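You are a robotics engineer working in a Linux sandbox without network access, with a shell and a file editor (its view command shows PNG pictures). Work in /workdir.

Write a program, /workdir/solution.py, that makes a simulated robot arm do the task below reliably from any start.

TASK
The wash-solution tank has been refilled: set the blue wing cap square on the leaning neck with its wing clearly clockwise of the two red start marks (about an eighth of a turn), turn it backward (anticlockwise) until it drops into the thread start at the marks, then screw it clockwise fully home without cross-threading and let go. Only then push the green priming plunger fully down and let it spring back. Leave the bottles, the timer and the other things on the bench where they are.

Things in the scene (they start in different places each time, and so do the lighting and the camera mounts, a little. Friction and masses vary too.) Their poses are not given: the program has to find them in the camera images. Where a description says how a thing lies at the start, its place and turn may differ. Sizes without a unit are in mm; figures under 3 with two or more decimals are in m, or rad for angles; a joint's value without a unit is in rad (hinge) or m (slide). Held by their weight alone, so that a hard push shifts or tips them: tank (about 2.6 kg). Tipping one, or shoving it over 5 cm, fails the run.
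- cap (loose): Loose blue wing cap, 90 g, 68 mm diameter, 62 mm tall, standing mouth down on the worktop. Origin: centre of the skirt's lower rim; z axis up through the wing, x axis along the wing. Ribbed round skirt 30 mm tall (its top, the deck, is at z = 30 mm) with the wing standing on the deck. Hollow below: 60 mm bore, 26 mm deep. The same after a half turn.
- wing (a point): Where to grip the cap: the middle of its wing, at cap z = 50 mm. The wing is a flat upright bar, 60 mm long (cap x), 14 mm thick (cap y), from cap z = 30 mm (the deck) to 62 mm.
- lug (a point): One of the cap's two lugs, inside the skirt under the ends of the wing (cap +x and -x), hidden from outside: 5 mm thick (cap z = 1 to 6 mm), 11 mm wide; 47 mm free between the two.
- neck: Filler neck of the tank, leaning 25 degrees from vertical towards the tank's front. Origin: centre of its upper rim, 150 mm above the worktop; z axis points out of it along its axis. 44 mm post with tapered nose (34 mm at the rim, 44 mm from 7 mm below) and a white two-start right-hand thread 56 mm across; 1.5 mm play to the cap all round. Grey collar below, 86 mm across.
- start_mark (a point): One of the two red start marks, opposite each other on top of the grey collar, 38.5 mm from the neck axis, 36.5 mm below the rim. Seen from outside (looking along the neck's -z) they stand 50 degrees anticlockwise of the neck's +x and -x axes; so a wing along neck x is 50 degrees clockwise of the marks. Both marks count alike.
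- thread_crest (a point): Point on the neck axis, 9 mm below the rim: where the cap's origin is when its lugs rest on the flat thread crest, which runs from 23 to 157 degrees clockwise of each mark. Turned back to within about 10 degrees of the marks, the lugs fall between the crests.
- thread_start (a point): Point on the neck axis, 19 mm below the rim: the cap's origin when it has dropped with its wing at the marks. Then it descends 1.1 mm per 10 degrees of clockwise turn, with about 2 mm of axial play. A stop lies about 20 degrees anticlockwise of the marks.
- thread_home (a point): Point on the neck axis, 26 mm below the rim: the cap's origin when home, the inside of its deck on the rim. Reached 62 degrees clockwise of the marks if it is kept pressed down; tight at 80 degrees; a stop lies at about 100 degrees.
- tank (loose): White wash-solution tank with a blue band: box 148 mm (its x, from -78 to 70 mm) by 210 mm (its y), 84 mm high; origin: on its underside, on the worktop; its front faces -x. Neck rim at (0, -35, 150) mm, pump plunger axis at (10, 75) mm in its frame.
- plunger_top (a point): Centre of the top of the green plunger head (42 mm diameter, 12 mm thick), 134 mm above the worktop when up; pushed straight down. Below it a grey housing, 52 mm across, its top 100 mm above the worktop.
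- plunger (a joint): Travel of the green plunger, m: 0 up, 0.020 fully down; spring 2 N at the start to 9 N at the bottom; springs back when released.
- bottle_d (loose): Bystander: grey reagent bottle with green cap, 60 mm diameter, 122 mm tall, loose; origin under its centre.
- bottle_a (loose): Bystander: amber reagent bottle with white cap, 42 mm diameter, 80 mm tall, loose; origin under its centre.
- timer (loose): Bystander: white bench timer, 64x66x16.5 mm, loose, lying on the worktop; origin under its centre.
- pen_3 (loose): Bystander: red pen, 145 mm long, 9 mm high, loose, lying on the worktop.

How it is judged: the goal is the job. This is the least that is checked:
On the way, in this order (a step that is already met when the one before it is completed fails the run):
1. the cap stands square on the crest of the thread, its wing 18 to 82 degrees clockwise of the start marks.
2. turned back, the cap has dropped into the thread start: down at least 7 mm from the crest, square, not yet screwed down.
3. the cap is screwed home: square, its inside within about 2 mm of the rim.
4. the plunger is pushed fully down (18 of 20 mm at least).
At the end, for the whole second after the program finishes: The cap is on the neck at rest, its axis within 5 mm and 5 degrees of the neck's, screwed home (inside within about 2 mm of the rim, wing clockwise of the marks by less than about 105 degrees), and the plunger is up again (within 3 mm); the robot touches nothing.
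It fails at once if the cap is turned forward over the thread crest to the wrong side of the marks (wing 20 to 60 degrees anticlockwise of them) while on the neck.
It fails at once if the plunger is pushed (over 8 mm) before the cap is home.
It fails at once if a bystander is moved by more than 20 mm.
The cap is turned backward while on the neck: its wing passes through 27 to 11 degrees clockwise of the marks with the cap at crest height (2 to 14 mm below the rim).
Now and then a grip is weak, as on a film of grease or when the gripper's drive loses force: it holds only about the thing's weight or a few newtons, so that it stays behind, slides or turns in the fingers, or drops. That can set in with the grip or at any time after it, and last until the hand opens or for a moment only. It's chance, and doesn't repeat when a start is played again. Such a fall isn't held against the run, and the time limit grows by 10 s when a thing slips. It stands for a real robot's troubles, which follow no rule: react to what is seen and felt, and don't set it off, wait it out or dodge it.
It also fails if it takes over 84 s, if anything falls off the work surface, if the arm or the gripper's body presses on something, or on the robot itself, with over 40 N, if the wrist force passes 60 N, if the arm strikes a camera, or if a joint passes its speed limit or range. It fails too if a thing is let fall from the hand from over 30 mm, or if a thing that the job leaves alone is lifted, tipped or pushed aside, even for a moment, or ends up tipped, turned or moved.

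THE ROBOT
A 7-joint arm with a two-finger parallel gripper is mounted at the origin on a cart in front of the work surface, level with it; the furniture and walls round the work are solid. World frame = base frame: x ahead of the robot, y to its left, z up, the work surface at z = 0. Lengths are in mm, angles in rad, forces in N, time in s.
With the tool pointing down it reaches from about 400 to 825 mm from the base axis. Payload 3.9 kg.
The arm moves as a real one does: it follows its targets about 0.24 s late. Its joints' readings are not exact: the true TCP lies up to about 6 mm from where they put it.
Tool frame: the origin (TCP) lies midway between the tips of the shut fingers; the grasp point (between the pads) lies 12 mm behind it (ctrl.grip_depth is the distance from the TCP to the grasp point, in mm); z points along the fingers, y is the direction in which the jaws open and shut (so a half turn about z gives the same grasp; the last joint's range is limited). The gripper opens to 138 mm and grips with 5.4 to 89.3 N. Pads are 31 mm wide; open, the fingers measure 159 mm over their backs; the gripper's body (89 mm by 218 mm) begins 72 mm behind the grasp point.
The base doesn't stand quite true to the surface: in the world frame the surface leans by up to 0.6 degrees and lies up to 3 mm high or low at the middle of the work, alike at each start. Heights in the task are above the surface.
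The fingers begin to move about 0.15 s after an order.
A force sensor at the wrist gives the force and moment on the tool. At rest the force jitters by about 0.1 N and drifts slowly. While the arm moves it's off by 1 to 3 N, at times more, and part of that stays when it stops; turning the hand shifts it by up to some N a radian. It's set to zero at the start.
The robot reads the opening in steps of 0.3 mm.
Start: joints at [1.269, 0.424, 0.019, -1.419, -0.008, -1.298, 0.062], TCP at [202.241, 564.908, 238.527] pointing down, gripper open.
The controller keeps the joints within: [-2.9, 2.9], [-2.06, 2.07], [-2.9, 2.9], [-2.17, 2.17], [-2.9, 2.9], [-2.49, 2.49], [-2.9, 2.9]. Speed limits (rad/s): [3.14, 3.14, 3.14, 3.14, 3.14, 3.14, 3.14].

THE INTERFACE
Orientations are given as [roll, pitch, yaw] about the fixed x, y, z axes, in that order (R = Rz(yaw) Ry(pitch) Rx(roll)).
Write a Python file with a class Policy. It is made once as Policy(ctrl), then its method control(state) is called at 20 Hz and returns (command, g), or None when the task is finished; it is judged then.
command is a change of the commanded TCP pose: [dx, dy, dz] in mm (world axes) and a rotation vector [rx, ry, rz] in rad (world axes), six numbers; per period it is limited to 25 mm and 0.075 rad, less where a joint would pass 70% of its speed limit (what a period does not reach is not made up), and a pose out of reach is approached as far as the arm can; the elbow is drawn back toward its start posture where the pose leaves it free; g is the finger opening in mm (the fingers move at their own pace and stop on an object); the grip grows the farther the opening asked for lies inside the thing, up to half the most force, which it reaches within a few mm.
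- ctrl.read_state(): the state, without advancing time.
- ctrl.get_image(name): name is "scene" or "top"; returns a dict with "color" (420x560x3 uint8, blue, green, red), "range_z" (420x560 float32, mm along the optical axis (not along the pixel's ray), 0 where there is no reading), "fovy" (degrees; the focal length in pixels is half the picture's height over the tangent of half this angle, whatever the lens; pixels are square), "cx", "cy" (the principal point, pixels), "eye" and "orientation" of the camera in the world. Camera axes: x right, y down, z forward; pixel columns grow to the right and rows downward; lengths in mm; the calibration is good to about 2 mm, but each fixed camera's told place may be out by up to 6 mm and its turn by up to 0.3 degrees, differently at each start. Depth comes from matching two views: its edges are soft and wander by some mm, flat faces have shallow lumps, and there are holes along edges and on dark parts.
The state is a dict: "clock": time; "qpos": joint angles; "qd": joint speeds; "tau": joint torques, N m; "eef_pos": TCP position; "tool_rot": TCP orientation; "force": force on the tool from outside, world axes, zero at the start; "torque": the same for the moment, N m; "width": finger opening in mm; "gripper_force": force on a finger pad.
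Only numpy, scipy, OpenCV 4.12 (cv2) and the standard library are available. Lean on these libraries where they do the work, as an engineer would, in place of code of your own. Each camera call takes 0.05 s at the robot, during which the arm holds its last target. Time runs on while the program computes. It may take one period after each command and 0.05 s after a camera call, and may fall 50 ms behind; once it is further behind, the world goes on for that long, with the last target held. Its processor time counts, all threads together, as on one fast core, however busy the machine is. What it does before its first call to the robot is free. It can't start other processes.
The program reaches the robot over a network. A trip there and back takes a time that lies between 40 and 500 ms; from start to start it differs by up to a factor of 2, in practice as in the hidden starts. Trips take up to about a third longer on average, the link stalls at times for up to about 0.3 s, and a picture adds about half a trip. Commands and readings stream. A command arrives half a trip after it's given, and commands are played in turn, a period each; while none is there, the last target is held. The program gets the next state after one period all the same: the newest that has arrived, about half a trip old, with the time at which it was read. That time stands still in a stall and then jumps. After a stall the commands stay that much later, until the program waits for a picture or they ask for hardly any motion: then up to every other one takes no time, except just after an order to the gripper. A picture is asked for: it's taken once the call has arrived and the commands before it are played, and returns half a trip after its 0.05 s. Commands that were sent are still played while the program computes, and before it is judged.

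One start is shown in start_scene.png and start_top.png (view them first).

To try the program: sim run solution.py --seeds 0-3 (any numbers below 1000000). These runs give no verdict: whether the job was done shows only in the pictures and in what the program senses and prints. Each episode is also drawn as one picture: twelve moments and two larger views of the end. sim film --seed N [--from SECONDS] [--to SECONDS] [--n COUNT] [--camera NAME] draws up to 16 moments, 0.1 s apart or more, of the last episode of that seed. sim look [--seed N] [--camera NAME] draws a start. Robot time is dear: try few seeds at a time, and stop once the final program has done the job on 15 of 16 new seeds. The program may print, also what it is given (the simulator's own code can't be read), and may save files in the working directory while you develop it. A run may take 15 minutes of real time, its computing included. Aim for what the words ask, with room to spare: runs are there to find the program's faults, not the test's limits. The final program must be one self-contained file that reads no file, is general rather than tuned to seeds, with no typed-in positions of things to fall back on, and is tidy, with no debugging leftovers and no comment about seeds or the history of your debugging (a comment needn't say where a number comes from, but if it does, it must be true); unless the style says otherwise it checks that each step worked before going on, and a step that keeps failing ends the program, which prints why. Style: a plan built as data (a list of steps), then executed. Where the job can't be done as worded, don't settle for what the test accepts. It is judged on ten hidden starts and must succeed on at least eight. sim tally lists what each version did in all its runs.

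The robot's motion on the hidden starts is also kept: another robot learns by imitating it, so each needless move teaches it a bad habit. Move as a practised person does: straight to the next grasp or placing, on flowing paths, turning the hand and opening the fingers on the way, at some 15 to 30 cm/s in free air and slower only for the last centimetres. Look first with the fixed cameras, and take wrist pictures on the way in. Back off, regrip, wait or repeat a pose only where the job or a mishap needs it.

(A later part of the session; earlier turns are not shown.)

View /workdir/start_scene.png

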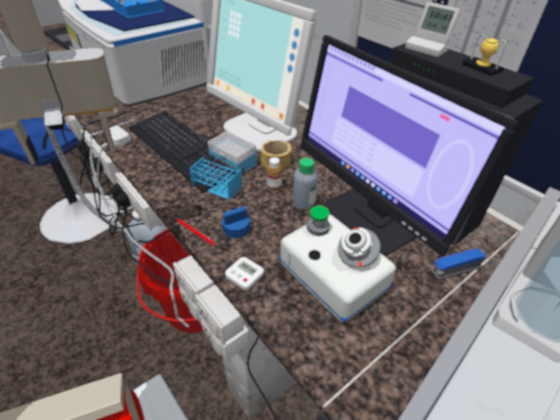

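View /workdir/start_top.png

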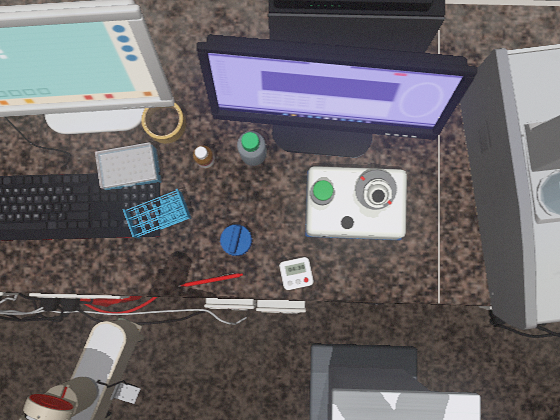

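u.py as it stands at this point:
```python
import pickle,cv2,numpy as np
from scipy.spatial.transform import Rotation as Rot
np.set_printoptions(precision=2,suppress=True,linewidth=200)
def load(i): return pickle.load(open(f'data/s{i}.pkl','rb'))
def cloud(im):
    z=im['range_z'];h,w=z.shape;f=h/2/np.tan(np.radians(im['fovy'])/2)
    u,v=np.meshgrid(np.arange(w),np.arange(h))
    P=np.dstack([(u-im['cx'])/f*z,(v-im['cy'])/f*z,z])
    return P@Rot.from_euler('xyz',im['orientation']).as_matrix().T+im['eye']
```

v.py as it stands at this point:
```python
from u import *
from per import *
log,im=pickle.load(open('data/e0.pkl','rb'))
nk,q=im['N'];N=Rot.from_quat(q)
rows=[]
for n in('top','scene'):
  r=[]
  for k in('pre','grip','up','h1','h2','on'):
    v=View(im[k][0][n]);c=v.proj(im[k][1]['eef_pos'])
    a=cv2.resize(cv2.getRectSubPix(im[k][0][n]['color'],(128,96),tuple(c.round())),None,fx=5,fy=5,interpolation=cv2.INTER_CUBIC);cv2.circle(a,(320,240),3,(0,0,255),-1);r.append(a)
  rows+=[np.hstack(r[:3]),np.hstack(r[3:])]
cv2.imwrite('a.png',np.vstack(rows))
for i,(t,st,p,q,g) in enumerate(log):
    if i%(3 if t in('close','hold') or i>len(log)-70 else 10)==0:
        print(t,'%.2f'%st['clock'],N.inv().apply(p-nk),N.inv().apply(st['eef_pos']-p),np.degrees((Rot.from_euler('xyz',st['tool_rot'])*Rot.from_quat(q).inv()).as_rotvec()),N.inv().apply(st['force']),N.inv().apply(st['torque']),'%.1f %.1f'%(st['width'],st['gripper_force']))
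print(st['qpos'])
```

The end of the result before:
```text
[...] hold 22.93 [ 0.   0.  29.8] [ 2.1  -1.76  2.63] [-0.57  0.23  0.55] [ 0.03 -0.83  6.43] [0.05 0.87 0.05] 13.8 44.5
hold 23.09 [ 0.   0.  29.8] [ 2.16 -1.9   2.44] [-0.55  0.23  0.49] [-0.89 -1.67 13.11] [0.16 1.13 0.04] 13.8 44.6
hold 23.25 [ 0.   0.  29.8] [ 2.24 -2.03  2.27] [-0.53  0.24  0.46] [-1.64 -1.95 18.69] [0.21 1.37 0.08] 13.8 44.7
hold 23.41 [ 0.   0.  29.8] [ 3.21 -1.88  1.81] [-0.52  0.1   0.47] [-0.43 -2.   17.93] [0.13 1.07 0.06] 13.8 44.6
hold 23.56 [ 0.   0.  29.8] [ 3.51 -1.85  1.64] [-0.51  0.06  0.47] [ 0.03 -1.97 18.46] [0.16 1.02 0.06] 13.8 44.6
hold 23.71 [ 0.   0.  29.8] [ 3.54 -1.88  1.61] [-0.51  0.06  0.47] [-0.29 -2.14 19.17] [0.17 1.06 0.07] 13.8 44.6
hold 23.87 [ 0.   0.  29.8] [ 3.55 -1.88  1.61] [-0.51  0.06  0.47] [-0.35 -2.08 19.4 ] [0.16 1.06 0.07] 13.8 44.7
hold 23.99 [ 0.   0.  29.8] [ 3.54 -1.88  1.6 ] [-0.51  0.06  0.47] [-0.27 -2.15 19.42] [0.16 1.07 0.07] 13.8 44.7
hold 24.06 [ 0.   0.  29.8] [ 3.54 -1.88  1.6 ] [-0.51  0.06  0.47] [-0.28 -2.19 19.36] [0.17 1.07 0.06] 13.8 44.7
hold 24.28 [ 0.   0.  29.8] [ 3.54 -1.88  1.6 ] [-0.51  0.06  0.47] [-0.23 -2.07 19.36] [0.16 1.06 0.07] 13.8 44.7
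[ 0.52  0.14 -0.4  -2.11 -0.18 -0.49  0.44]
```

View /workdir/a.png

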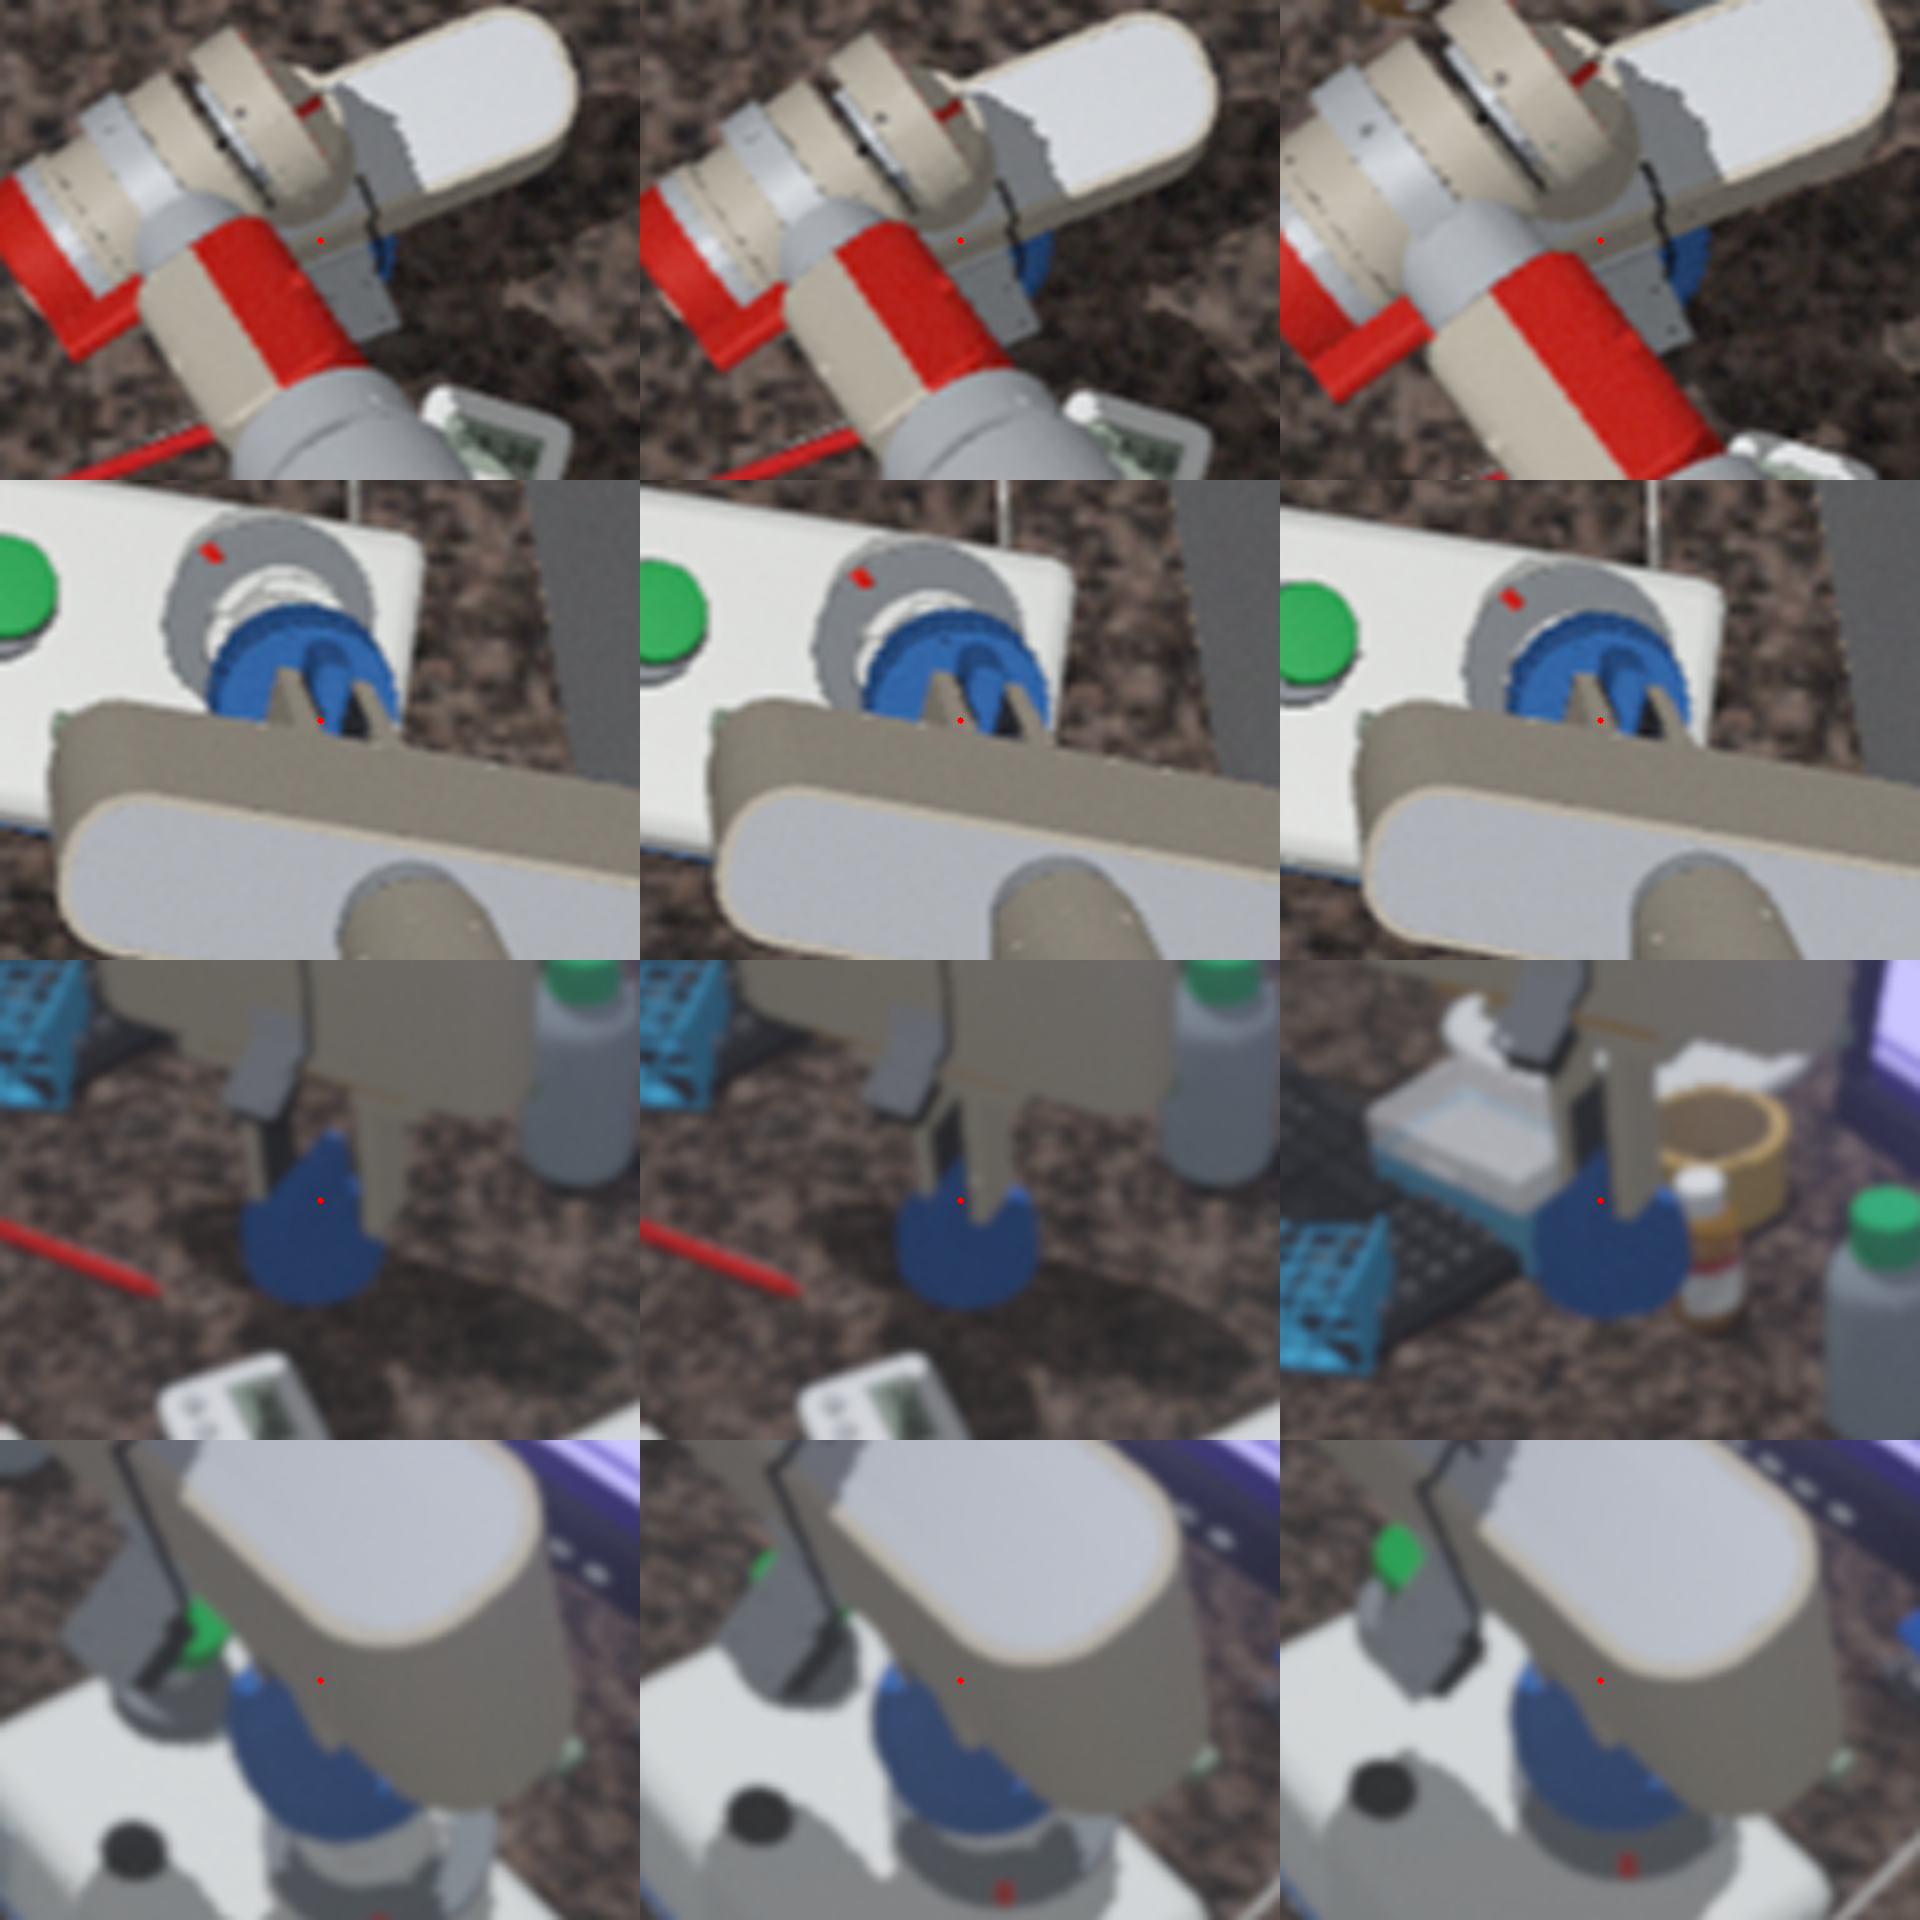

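```bash
cd /workdir; cat > solution.py <<'E'
"""Screw the wing cap onto the tank's leaning neck, then push the priming plunger.

The job is the list PLAN at the end of the file. Each step is a generator of arm commands that
checks its own result and raises Mishap if it is not as it should be.
Lengths are in mm, forces in N, moments in N m; a "turn" is the angle of the wing in degrees,
clockwise of the start marks.
"""
from collections import Counter, deque, namedtuple

import cv2
import numpy as np
from scipy.interpolate import BPoly
from scipy.optimize import least_squares
from scipy.spatial import ConvexHull
from scipy.spatial.transform import Rotation

X, Y, Z = np.eye(3)
PERIOD = 0.05

# Cap.
SKIRT_RADIUS, DECK_Z = 34.0, 30.0
WING_LENGTH, WING_THICKNESS, WING_TOP = 60.0, 14.0, 62.0

# Tank: places in its own frame, then heights along the neck axis and turns of the thread.
TANK_HEIGHT = 84.0
NECK_RIM = np.array([0.0, -35.0, 150.0])
NECK_LEAN = Rotation.from_euler("y", -25, degrees=True)
PLUNGER_TOP = np.array([10.0, 75.0, 134.0])
PLUNGER_HEAD = PLUNGER_TOP - 6.0 * Z
PLUNGER_TRAVEL = 20.0
MARK_RADIUS, MARK_Z = 38.5, -36.5
CREST_Z, START_Z, HOME_Z = -9.0, -19.0, -26.0
LEAD, AXIAL_PLAY = 0.11, 2.0
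SET_TURN, TIGHT_TURN = 50.0, 80.0

# Hand and arm.
FINGERS_DOWN = Rotation.from_euler("x", 180, degrees=True)
BODY_HALF_X, BODY_HALF_Y, BODY_BEHIND_TCP = 44.5, 109.0, 83.5
GRIP_Z, HIGH_GRIP_Z = 40.0, 46.0  # finger tips above the cap's origin
OPEN, SHUT = 48.0, 0.0
FIRM_GRIP = 30.0
AIR_SPEED, TURN_SPEED, ACCELERATION = 270.0, 1.1, 600.0  # mm/s, rad/s, mm/s^2
FEEL_SPEED = 3.0
STIFFNESS = 11.0  # N/mm, of the arm along the fingers
HOVER_Z = 14.0
TOUCH_FORCE, PRESS_FORCE, JAM_FORCE = 3.0, 5.0, 32.0
TIGHT_MOMENT = 0.35

# Colour ranges, in OpenCV's HSV.
BLUE = (102, 95, 35), (117, 255, 255)
GREEN = (55, 100, 50), (85, 255, 255)


class Mishap(Exception):
    """A step did not have the result it should have."""


# ---------------------------------------------------------------- geometry

class Pose(namedtuple("Pose", "pos rot")):
    def __matmul__(self, other):
        return Pose(self.apply(other.pos), self.rot * other.rot)

    def apply(self, points):
        return self.pos + self.rot.apply(points)

    def inv(self):
        return Pose(-self.rot.inv().apply(self.pos), self.rot.inv())

    def moved(self, shift):
        return Pose(self.pos + shift, self.rot)

    @property
    def axis(self):
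        return self.rot.apply(Z)


def about(axis, degrees):
    return Rotation.from_rotvec(axis * degrees, degrees=True)


def on_neck(height, turn):
    """Pose of the cap in the neck's frame."""
    return Pose(height * Z, about(Z, SET_TURN - turn))


def box(half_x, half_y, z_low, z_high):
    return np.array([(x, y, z) for x in (-half_x, half_x) for y in (-half_y, half_y)
                     for z in (z_low, z_high)])


def smoothstep(u):
    u = np.clip(u, 0, 1)
    return u * u * (3 - 2 * u)


def pace(distance, top_speed, acceleration, end_speed=0.0):
    """Distance covered after each period of a move that speeds up, cruises and slows down."""
    s = np.linspace(0, max(distance, 1e-6), 400)
    mid = (s[1:] + s[:-1]) / 2
    speed = np.sqrt(np.minimum(2 * acceleration * mid, end_speed ** 2 + acceleration * (s[-1] - mid)))
    t = np.r_[0, np.cumsum(np.diff(s) / np.minimum(speed, top_speed))]
    return np.interp(np.linspace(0, t[-1], int(t[-1] / PERIOD) + 2)[1:], t, s)


SKIRT = np.array([(SKIRT_RADIUS * np.cos(a), SKIRT_RADIUS * np.sin(a), z)
                  for a in np.radians(np.arange(0, 360, 10)) for z in (0, DECK_Z)])
CAP_PARTS = SKIRT, box(WING_LENGTH / 2, WING_THICKNESS / 2, DECK_Z, WING_TOP)


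# ---------------------------------------------------------------- vision

class View:
    """One picture. `shift` corrects the told place of the camera."""

    def __init__(self, image, shift):
        self.bgr = image["color"].astype(np.float32)
        self.hsv = cv2.cvtColor(image["color"], cv2.COLOR_BGR2HSV)
        depth = np.where(image["range_z"] > 0, image["range_z"], np.nan)
        rows, cols = depth.shape
        self.focal = rows / 2 / np.tan(np.radians(image["fovy"]) / 2)
        self.centre = np.array([image["cx"], image["cy"]])
        self.eye = image["eye"] + shift
        self.axes = Rotation.from_euler("xyz", image["orientation"]).as_matrix()
        pixels = np.dstack(np.meshgrid(np.arange(cols), np.arange(rows)))
        self.cloud = self.eye + self.ray(pixels) * depth[..., None]

    def move(self, shift):
        self.eye = self.eye + shift
        self.cloud += shift

    def ray(self, pixel):
        return (pixel - self.centre) / self.focal @ self.axes[:, :2].T + self.axes[:, 2]

    def at_height(self, pixel, z):
        ray = self.ray(pixel)
        return self.eye + ray * (z - self.eye[2]) / ray[2]

    def project(self, points):
        local = (points - self.eye) @ self.axes
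        return local[..., :2] / local[..., 2:] * self.focal + self.centre

    def pixel_size(self, point):
        return (point - self.eye) @ self.axes[:, 2] / self.focal

    def outside(self, pixels, pose, parts):
        """Signed distance in mm of pixels from the silhouette of a body made of convex parts."""
        hulls = [ConvexHull(self.project(pose.apply(part))).equations for part in parts]
        gaps = [(pixels @ hull[:, :2].T + hull[:, 2]).max(axis=1) for hull in hulls]
        return np.min(gaps, axis=0) * self.pixel_size(pose.pos)

    def blobs(self, mask, least_area, most_area, least_width=3):
        """(centre pixel, 3-D points) of each patch of the mask whose area in mm^2 is in range."""
        kernel = cv2.getStructuringElement(cv2.MORPH_ELLIPSE, (least_width, least_width))
        mask = cv2.morphologyEx(mask.astype(np.uint8), cv2.MORPH_OPEN, kernel)
        _, labels, stats, centres = cv2.connectedComponentsWithStats(mask)
        for label, (left, top, width, height, count) in enumerate(stats[1:], 1):
            window = np.s_[top:top + height, left:left + width]
            points = self.cloud[window][labels[window] == label]
            points = points[np.isfinite(points[:, 2])]
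            if len(points) > 20 and least_area < count * self.pixel_size(points.mean(0)) ** 2 < most_area:
                yield centres[label], points

    def blue_outline(self, near):
        """Sub-pixel outline of the blue thing at a point: where blueness is half way up its step."""
        zoom, reach = 3, int(62 / self.pixel_size(near))
        middle = np.round(self.project(near))
        patch = cv2.getRectSubPix(self.bgr, (2 * reach + 1,) * 2, tuple(middle))
        kernel = cv2.getStructuringElement(cv2.MORPH_ELLIPSE, (5, 5))
        core = cv2.inRange(cv2.cvtColor(patch.astype(np.uint8), cv2.COLOR_BGR2HSV), *BLUE)
        core = cv2.morphologyEx(core, cv2.MORPH_OPEN, kernel)
        blueness = patch[..., 0] - patch[..., 2]
        high, low = cv2.dilate(blueness, kernel), cv2.erode(blueness, kernel)
        level = blueness - np.maximum((high + low) / 2, 18)
        level[cv2.erode(core, kernel) > 0] = 30
        level[cv2.dilate(core, kernel) == 0] = -30
        fine = (cv2.resize(level, None, fx=zoom, fy=zoom) > 0).astype(np.uint8)
        contours, _ = cv2.findContours(fine, cv2.RETR_EXTERNAL, cv2.CHAIN_APPROX_NONE)
        points = [c[::zoom, 0] for c in contours if cv2.contourArea(c) > 40 * zoom ** 2]
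        return (np.vstack(points + [np.empty((0, 2))]) + 0.5) / zoom - 0.5 + middle - reach


def find_tank(view):
    """The tank's pose as one camera has it, from the green plunger and the neck's dark mouth."""
    _, saturation, value = cv2.split(view.hsv)
    height = view.cloud[..., 2]
    span = PLUNGER_HEAD - NECK_RIM
    for head_pixel, head in view.blobs(cv2.inRange(view.hsv, *GREEN), 700, 2400):
        if abs(np.median(head[:, 2]) - PLUNGER_TOP[2]) > 20:
            continue
        distance = np.linalg.norm(view.cloud[..., :2] - np.median(head[:, :2], axis=0), axis=2)
        lid = (distance < 80) & (abs(height - TANK_HEIGHT) < 16) & (saturation < 50) & (value > 130)
        if lid.sum() < 1000:
            continue
        floor = np.median(height[lid]) - TANK_HEIGHT
        head = view.at_height(head_pixel, floor + PLUNGER_HEAD[2])
        dark = (value < 0.55 * np.median(value[lid])) & ~(distance > 160)
        for mouth_pixel, mouth in view.blobs(dark, 220, 650):
            rim = view.at_height(mouth_pixel, floor + NECK_RIM[2])
            seen = head - rim
            if (abs(np.median(mouth[:, 2]) - rim[2]) < 10
                    and abs(np.linalg.norm(seen) - np.linalg.norm(span)) < 8):
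                rot = Rotation.from_euler("z", np.arctan2(seen[1], seen[0]) - np.arctan2(span[1], span[0]))
                return Pose(rim - rot.apply(NECK_RIM), rot)
    raise Mishap("the tank is not to be seen")


def fit_cap(views, pose_of, freedoms, hand, opening):
    """Fit the cap's silhouette to the blue outlines, leaving out where the hand may hide it.

    pose_of maps a vector of `freedoms` numbers (zero at first) to a pose of the cap.
    Returns the best vector and the share of the outlines that it explains.
    """
    guess = np.zeros(freedoms)
    margin = 8
    hand_parts = (box(16 + margin, opening / 2 + 12 + margin, -BODY_BEHIND_TCP, 0),
                  box(BODY_HALF_X, BODY_HALF_Y + margin, -160, margin - BODY_BEHIND_TCP))
    outlines = [view.blue_outline(pose_of(guess).apply(25 * Z)) for view in views]
    outlines = [line[view.outside(line, hand, hand_parts) > 0] for view, line in zip(views, outlines)]
    if sum(map(len, outlines)) < 30:
        return guess, 0.0

    def gaps(x):
        pose = pose_of(x)
        return np.concatenate([view.outside(line, pose, CAP_PARTS) for view, line in zip(views, outlines)])

    for scale in (4.0, 0.8):
        guess = least_squares(lambda x: np.r_[gaps(x), 0.02 * x], guess, loss="cauchy", f_scale=scale,
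                              x_scale=5.0, ftol=1e-3, max_nfev=15).x
    return guess, np.mean(abs(gaps(guess)) < 2.5)


def find_standing_cap(views, hand, opening):
    """Pose of the cap standing on the worktop, wing yaw within a quarter turn of x; or None."""
    top = views[0]
    best, best_share = None, 0.6
    for pixel, points in top.blobs(cv2.inRange(top.hsv, *BLUE), 2200, 5200, least_width=7):
        raised = np.clip(points[:, 2] - np.median(points[:, 2]), 0, None)
        wing = np.linalg.eigh(np.cov(points[:, :2].T, aweights=raised))[1][:, 1]
        yaw = np.degrees(np.arctan2(wing[1], wing[0]))
        place = top.at_height(pixel, DECK_Z / 2) * (1, 1, 0)

        def pose_of(x):
            return Pose(place + (x[0], x[1], 0), about(Z, (yaw + x[2] + 80) % 180 - 80))

        x, share = fit_cap(views, pose_of, 3, hand, opening)
        print("cap fit", x, share)  #DBG
        if share > best_share:
            best, best_share = pose_of(x), share
    return best
E
cat > v.py <<'E'
from u import *
from solution import *
import time
def reg(ims):
    vs=[View(i,np.zeros(3)) for i in ims];ts=[find_tank(v) for v in vs]
    rims=[t.apply(NECK_RIM) for t in ts];rim=np.r_[np.mean(rims,0)[:2],150];sh=[rim-r for r in rims]
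    for v,s in zip(vs,sh):v.move(s)
    return vs,sh,Pose(rim,ts[0].rot*NECK_LEAN),ts
def hand(st): return Pose(st['eef_pos'],Rot.from_euler('xyz',st['tool_rot']))
if __name__=='__main__':
  for i in range(14):
    d=load(i);t=time.process_time();vs,sh,neck,ts=reg([d['top0'],d['scene0']])
    c=find_standing_cap(vs,hand(d['st']),138);t=time.process_time()-t
    print(i,neck.pos,sh,[round(k.rot.as_rotvec(degrees=True)[2],1).item() for k in ts],c and (c.pos,c.rot.as_rotvec(degrees=True)[2].round(1)),'%.2f'%t)
    if c: print('    single',[fit_cap([v],lambda x:Pose(c.pos+(x[0],x[1],0),about(Z,x[2])*c.rot),3,hand(d['st']),138) for v in vs])
  log,im=pickle.load(open('data/e0.pkl','rb'))
  print(im['0'][1])
  vs,sh,neck,ts=reg(list(im['0'][0].values()))
  for k in('grip','up','h1','h2','on'):
    vs=[View(i,s) for i,s in zip(im[k][0].values(),sh)];h=hand(im[k][1])
    for n in(3,4):
      po=lambda x:h@Pose(x[:3]-11*Z,about(Y,x[3] if n==4 else 0))@Pose(51*Z,FINGERS_DOWN)
      x,s=fit_cap(vs,po,n,h,14);print(k,x,s,neck.inv().apply(po(x).pos))
E
python3 v.py
```

```text
cap fit [ 0.04 -0.63  0.93] 0.9947368421052631
0 [580.58  41.86 150.  ] [array([ 3.13, -3.79,  1.73]), array([-3.13,  3.79,  1.45])] [14.1, 12.6] (array([456.74, 359.69,   0.  ]), np.float64(-43.9)) 0.08
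    single [(array([0.07, 0.06, 4.76]), np.float64(1.0)), (array([-0.25, -0.43,  0.04]), np.float64(0.9591836734693877))]
cap fit [0.48 0.4  2.68] 0.9945054945054945
1 [510.06  -4.05 150.  ] [array([-3.48, -1.75, -2.59]), array([ 3.48,  1.75, -4.64])] [-9.7, -10.5] (array([511.79, 361.68,   0.  ]), np.float64(25.5)) 0.07
    single [(array([-0.53, -0.37, -2.19]), np.float64(0.989247311827957)), (array([1.14, 1.43, 2.11]), np.float64(0.9438202247191011))]
cap fit [-0.18 -0.02 -9.31] 0.946524064171123
2 [531.96  22.84 150.  ] [array([-0.14,  2.88, -4.28]), array([ 0.14, -2.88,  1.32])] [6.0, 5.8] (array([495.14, 299.72,   0.  ]), np.float64(-42.7)) 0.06
    single [(array([-0.14, -0.24, -2.15]), np.float64(1.0)), (array([ 0.68,  0.91, -2.83]), np.float64(0.84375))]
cap fit [ 0.23  0.92 10.85] 0.9613259668508287
3 [565.84   5.17 150.  ] [array([-3.25,  1.72, -2.23]), array([ 3.25, -1.72,  2.84])] [-11.8, -12.6] (array([467.43, 447.03,   0.  ]), np.float64(40.6)) 0.06
    single [(array([-0.39, -1.32,  0.19]), np.float64(0.967741935483871)), (array([ 0.41,  1.38, -0.51]), np.float64(0.9545454545454546))]
cap fit [-0.82 -0.41  1.79] 0.9035532994923858
4 [569.34  85.52 150.  ] [array([ 0.83, -0.49,  8.07]), array([-0.83,  0.49, -2.15])] [-8.1, -8.6] (array([462.93, 374.43,   0.  ]), np.float64(37.8)) 0.06
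    single [(array([0.66, 0.14, 1.18]), np.float64(1.0)), (array([-1.35, -0.34, -1.48]), np.float64(0.8627450980392157))]
cap fit [-1.02 -0.79  0.8 ] 0.9251336898395722
5 [571.07  24.43 150.  ] [array([1.53, 1.  , 8.08]), array([-1.53, -1.  ,  0.67])] [4.0, 3.4] (array([540.98, 405.79,   0.  ]), np.float64(50.2)) 0.06
    single [(array([ 0.57,  0.27, -3.95]), np.float64(0.9468085106382979)), (array([-0.52, -0.33, -0.32]), np.float64(0.967741935483871))]
cap fit [ 0.41 -0.73 13.01] 0.9453551912568307
6 [572.53 -12.24 150.  ] [array([0.32, 3.33, 6.31]), array([-0.32, -3.33, -1.46])] [-11.0, -11.9] (array([467.05, 368.  ,   0.  ]), np.float64(10.5)) 0.06
    single [(array([-0.71,  0.14,  2.7 ]), np.float64(1.0)), (array([ 0.39, -0.57,  2.33]), np.float64(0.8901098901098901))]
cap fit [0.06 0.64 8.16] 0.9020618556701031
7 [584.14  54.3  150.  ] [array([-1.52, -0.24, -7.17]), array([1.52, 0.24, 2.33])] [5.3, 4.0] (array([452.85, 431.56,   0.  ]), np.float64(-27.5)) 0.06
    single [(array([-0.19, -1.26,  8.48]), np.float64(0.9897959183673469)), (array([ 0.69,  3.08, -3.7 ]), np.float64(0.8541666666666666))]
cap fit [  0.12  -0.32 -12.83] 0.890625
8 [532.04  70.66 150.  ] [array([ 2.58,  1.  , -0.07]), array([-2.58, -1.  , -0.75])] [8.3, 7.4] (array([492.94, 320.38,   0.  ]), np.float64(-65.6)) 0.06
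    single [(array([-0.35,  0.03, -0.41]), np.float64(1.0)), (array([ 0.51,  0.12, -1.26]), np.float64(0.77))]
cap fit [-0.33 -0.49 11.43] 0.8648648648648649
9 [550.95  58.29 150.  ] [array([-5.66, -0.28,  0.06]), array([ 5.66,  0.28, -3.81])] [7.7, 6.5] (array([497.11, 427.33,   0.  ]), np.float64(-28.1)) 0.06
    single [(array([-0.07, -0.12, -0.37]), np.float64(0.8478260869565217)), (array([ 1.37,  2.82, -6.31]), np.float64(0.8387096774193549))]
cap fit [  0.17  -0.33 -12.43] 0.9574468085106383
10 [537.74  -9.87 150.  ] [array([0.4 , 0.1 , 2.14]), array([-0.4 , -0.1 , -3.37])] [-10.3, -11.3] (array([466.13, 303.3 ,   0.  ]), np.float64(-76.3)) 0.06
    single [(array([-0.49, -0.05, -1.37]), np.float64(1.0)), (array([0.98, 0.96, 0.77]), np.float64(0.8854166666666666))]
cap fit [-0.01 -0.1   0.53] 1.0
11 [538.74  -3.02 150.  ] [array([1.01, 0.16, 3.74]), array([-1.01, -0.16,  1.94])] [2.5, 1.5] (array([522.87, 338.77,   0.  ]), np.float64(56.1)) 0.06
    single [(array([-0.18,  0.1 , -2.27]), np.float64(1.0)), (array([ 0.11, -0.16,  0.44]), np.float64(1.0))]
cap fit [-0.61 -0.13 -0.71] 0.850828729281768
12 [522.07  39.37 150.  ] [array([ 1.  , -2.39, -0.91]), array([-1.  ,  2.39,  3.21])] [7.8, 7.5] (array([524.69, 372.97,   0.  ]), np.float64(-27.9)) 0.05
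    single [(array([ 0.03, -0.33,  0.43]), np.float64(0.8888888888888888)), (array([ 0.47,  1.77, -4.6 ]), np.float64(0.8241758241758241))]
cap fit [ 0.54 -0.18  4.46] 0.945054945054945
13 [578.8    0.05 150.  ] [array([-3.33, -0.59, -1.92]), array([ 3.33,  0.59, -1.76])] [4.1, 3.0] (array([453.18, 441.15,   0.  ]), np.float64(22.6)) 0.05
    single [(array([-0.39, -0.09, -7.54]), np.float64(1.0)), (array([ 0.45, -0.08,  1.62]), np.float64(0.875))]
{'clock': 0.775, 'qpos': array([ 1.26,  0.42,  0.03, -1.42, -0.01, -1.29,  0.07]), 'qd': array([ 0., -0., -0., -0., -0.,  0.,  0.]), 'tau': array([ -0.38, -42.57,  -0.96,  19.45,  -0.86,  -0.03,  -0.02]), 'eef_pos': array([201.08, 566.97, 238.18]), 'tool_rot': array([-3.14, -0.  ,  1.22]), 'force': array([-0.21, -0.23, -0.14]), 'torque': array([-0.01,  0.01,  0.  ]), 'gripper_force': 0.0, 'width': 137.70000000000002}
grip [-3.96  6.35 -3.43] 1.0 [-112.28  352.95 -108.77]
grip [-5.54  6.59 -4.19  1.99] 1.0 [-111.68  352.86 -108.17]
up [-3.68  6.78 -3.03] 0.7714285714285715 [-44.37 352.78  35.69]
up [-8.65  7.58 -5.61  5.73] 0.7571428571428571 [-42.69 352.18  38.03]
h1 [-5.04 -0.56 -2.92] 0.8070175438596491 [-0.43  0.72 41.38]
h1 [-3.7  -0.43 -2.91 -1.8 ] 0.8070175438596491 [-0.69  0.59 41.39]
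h2 [-3.78  4.68 -4.81] 1.0 [ 0.77 -4.29 17.23]
h2 [-2.81  4.8  -4.87 -1.25] 1.0 [ 0.63 -4.41 17.29]
on [-4.2   4.74 -4.6 ] 1.0 [ 2.48 -4.52 -5.41]
on [-2.85  4.88 -4.6  -1.78] 1.0 [ 2.24 -4.66 -5.38]
```

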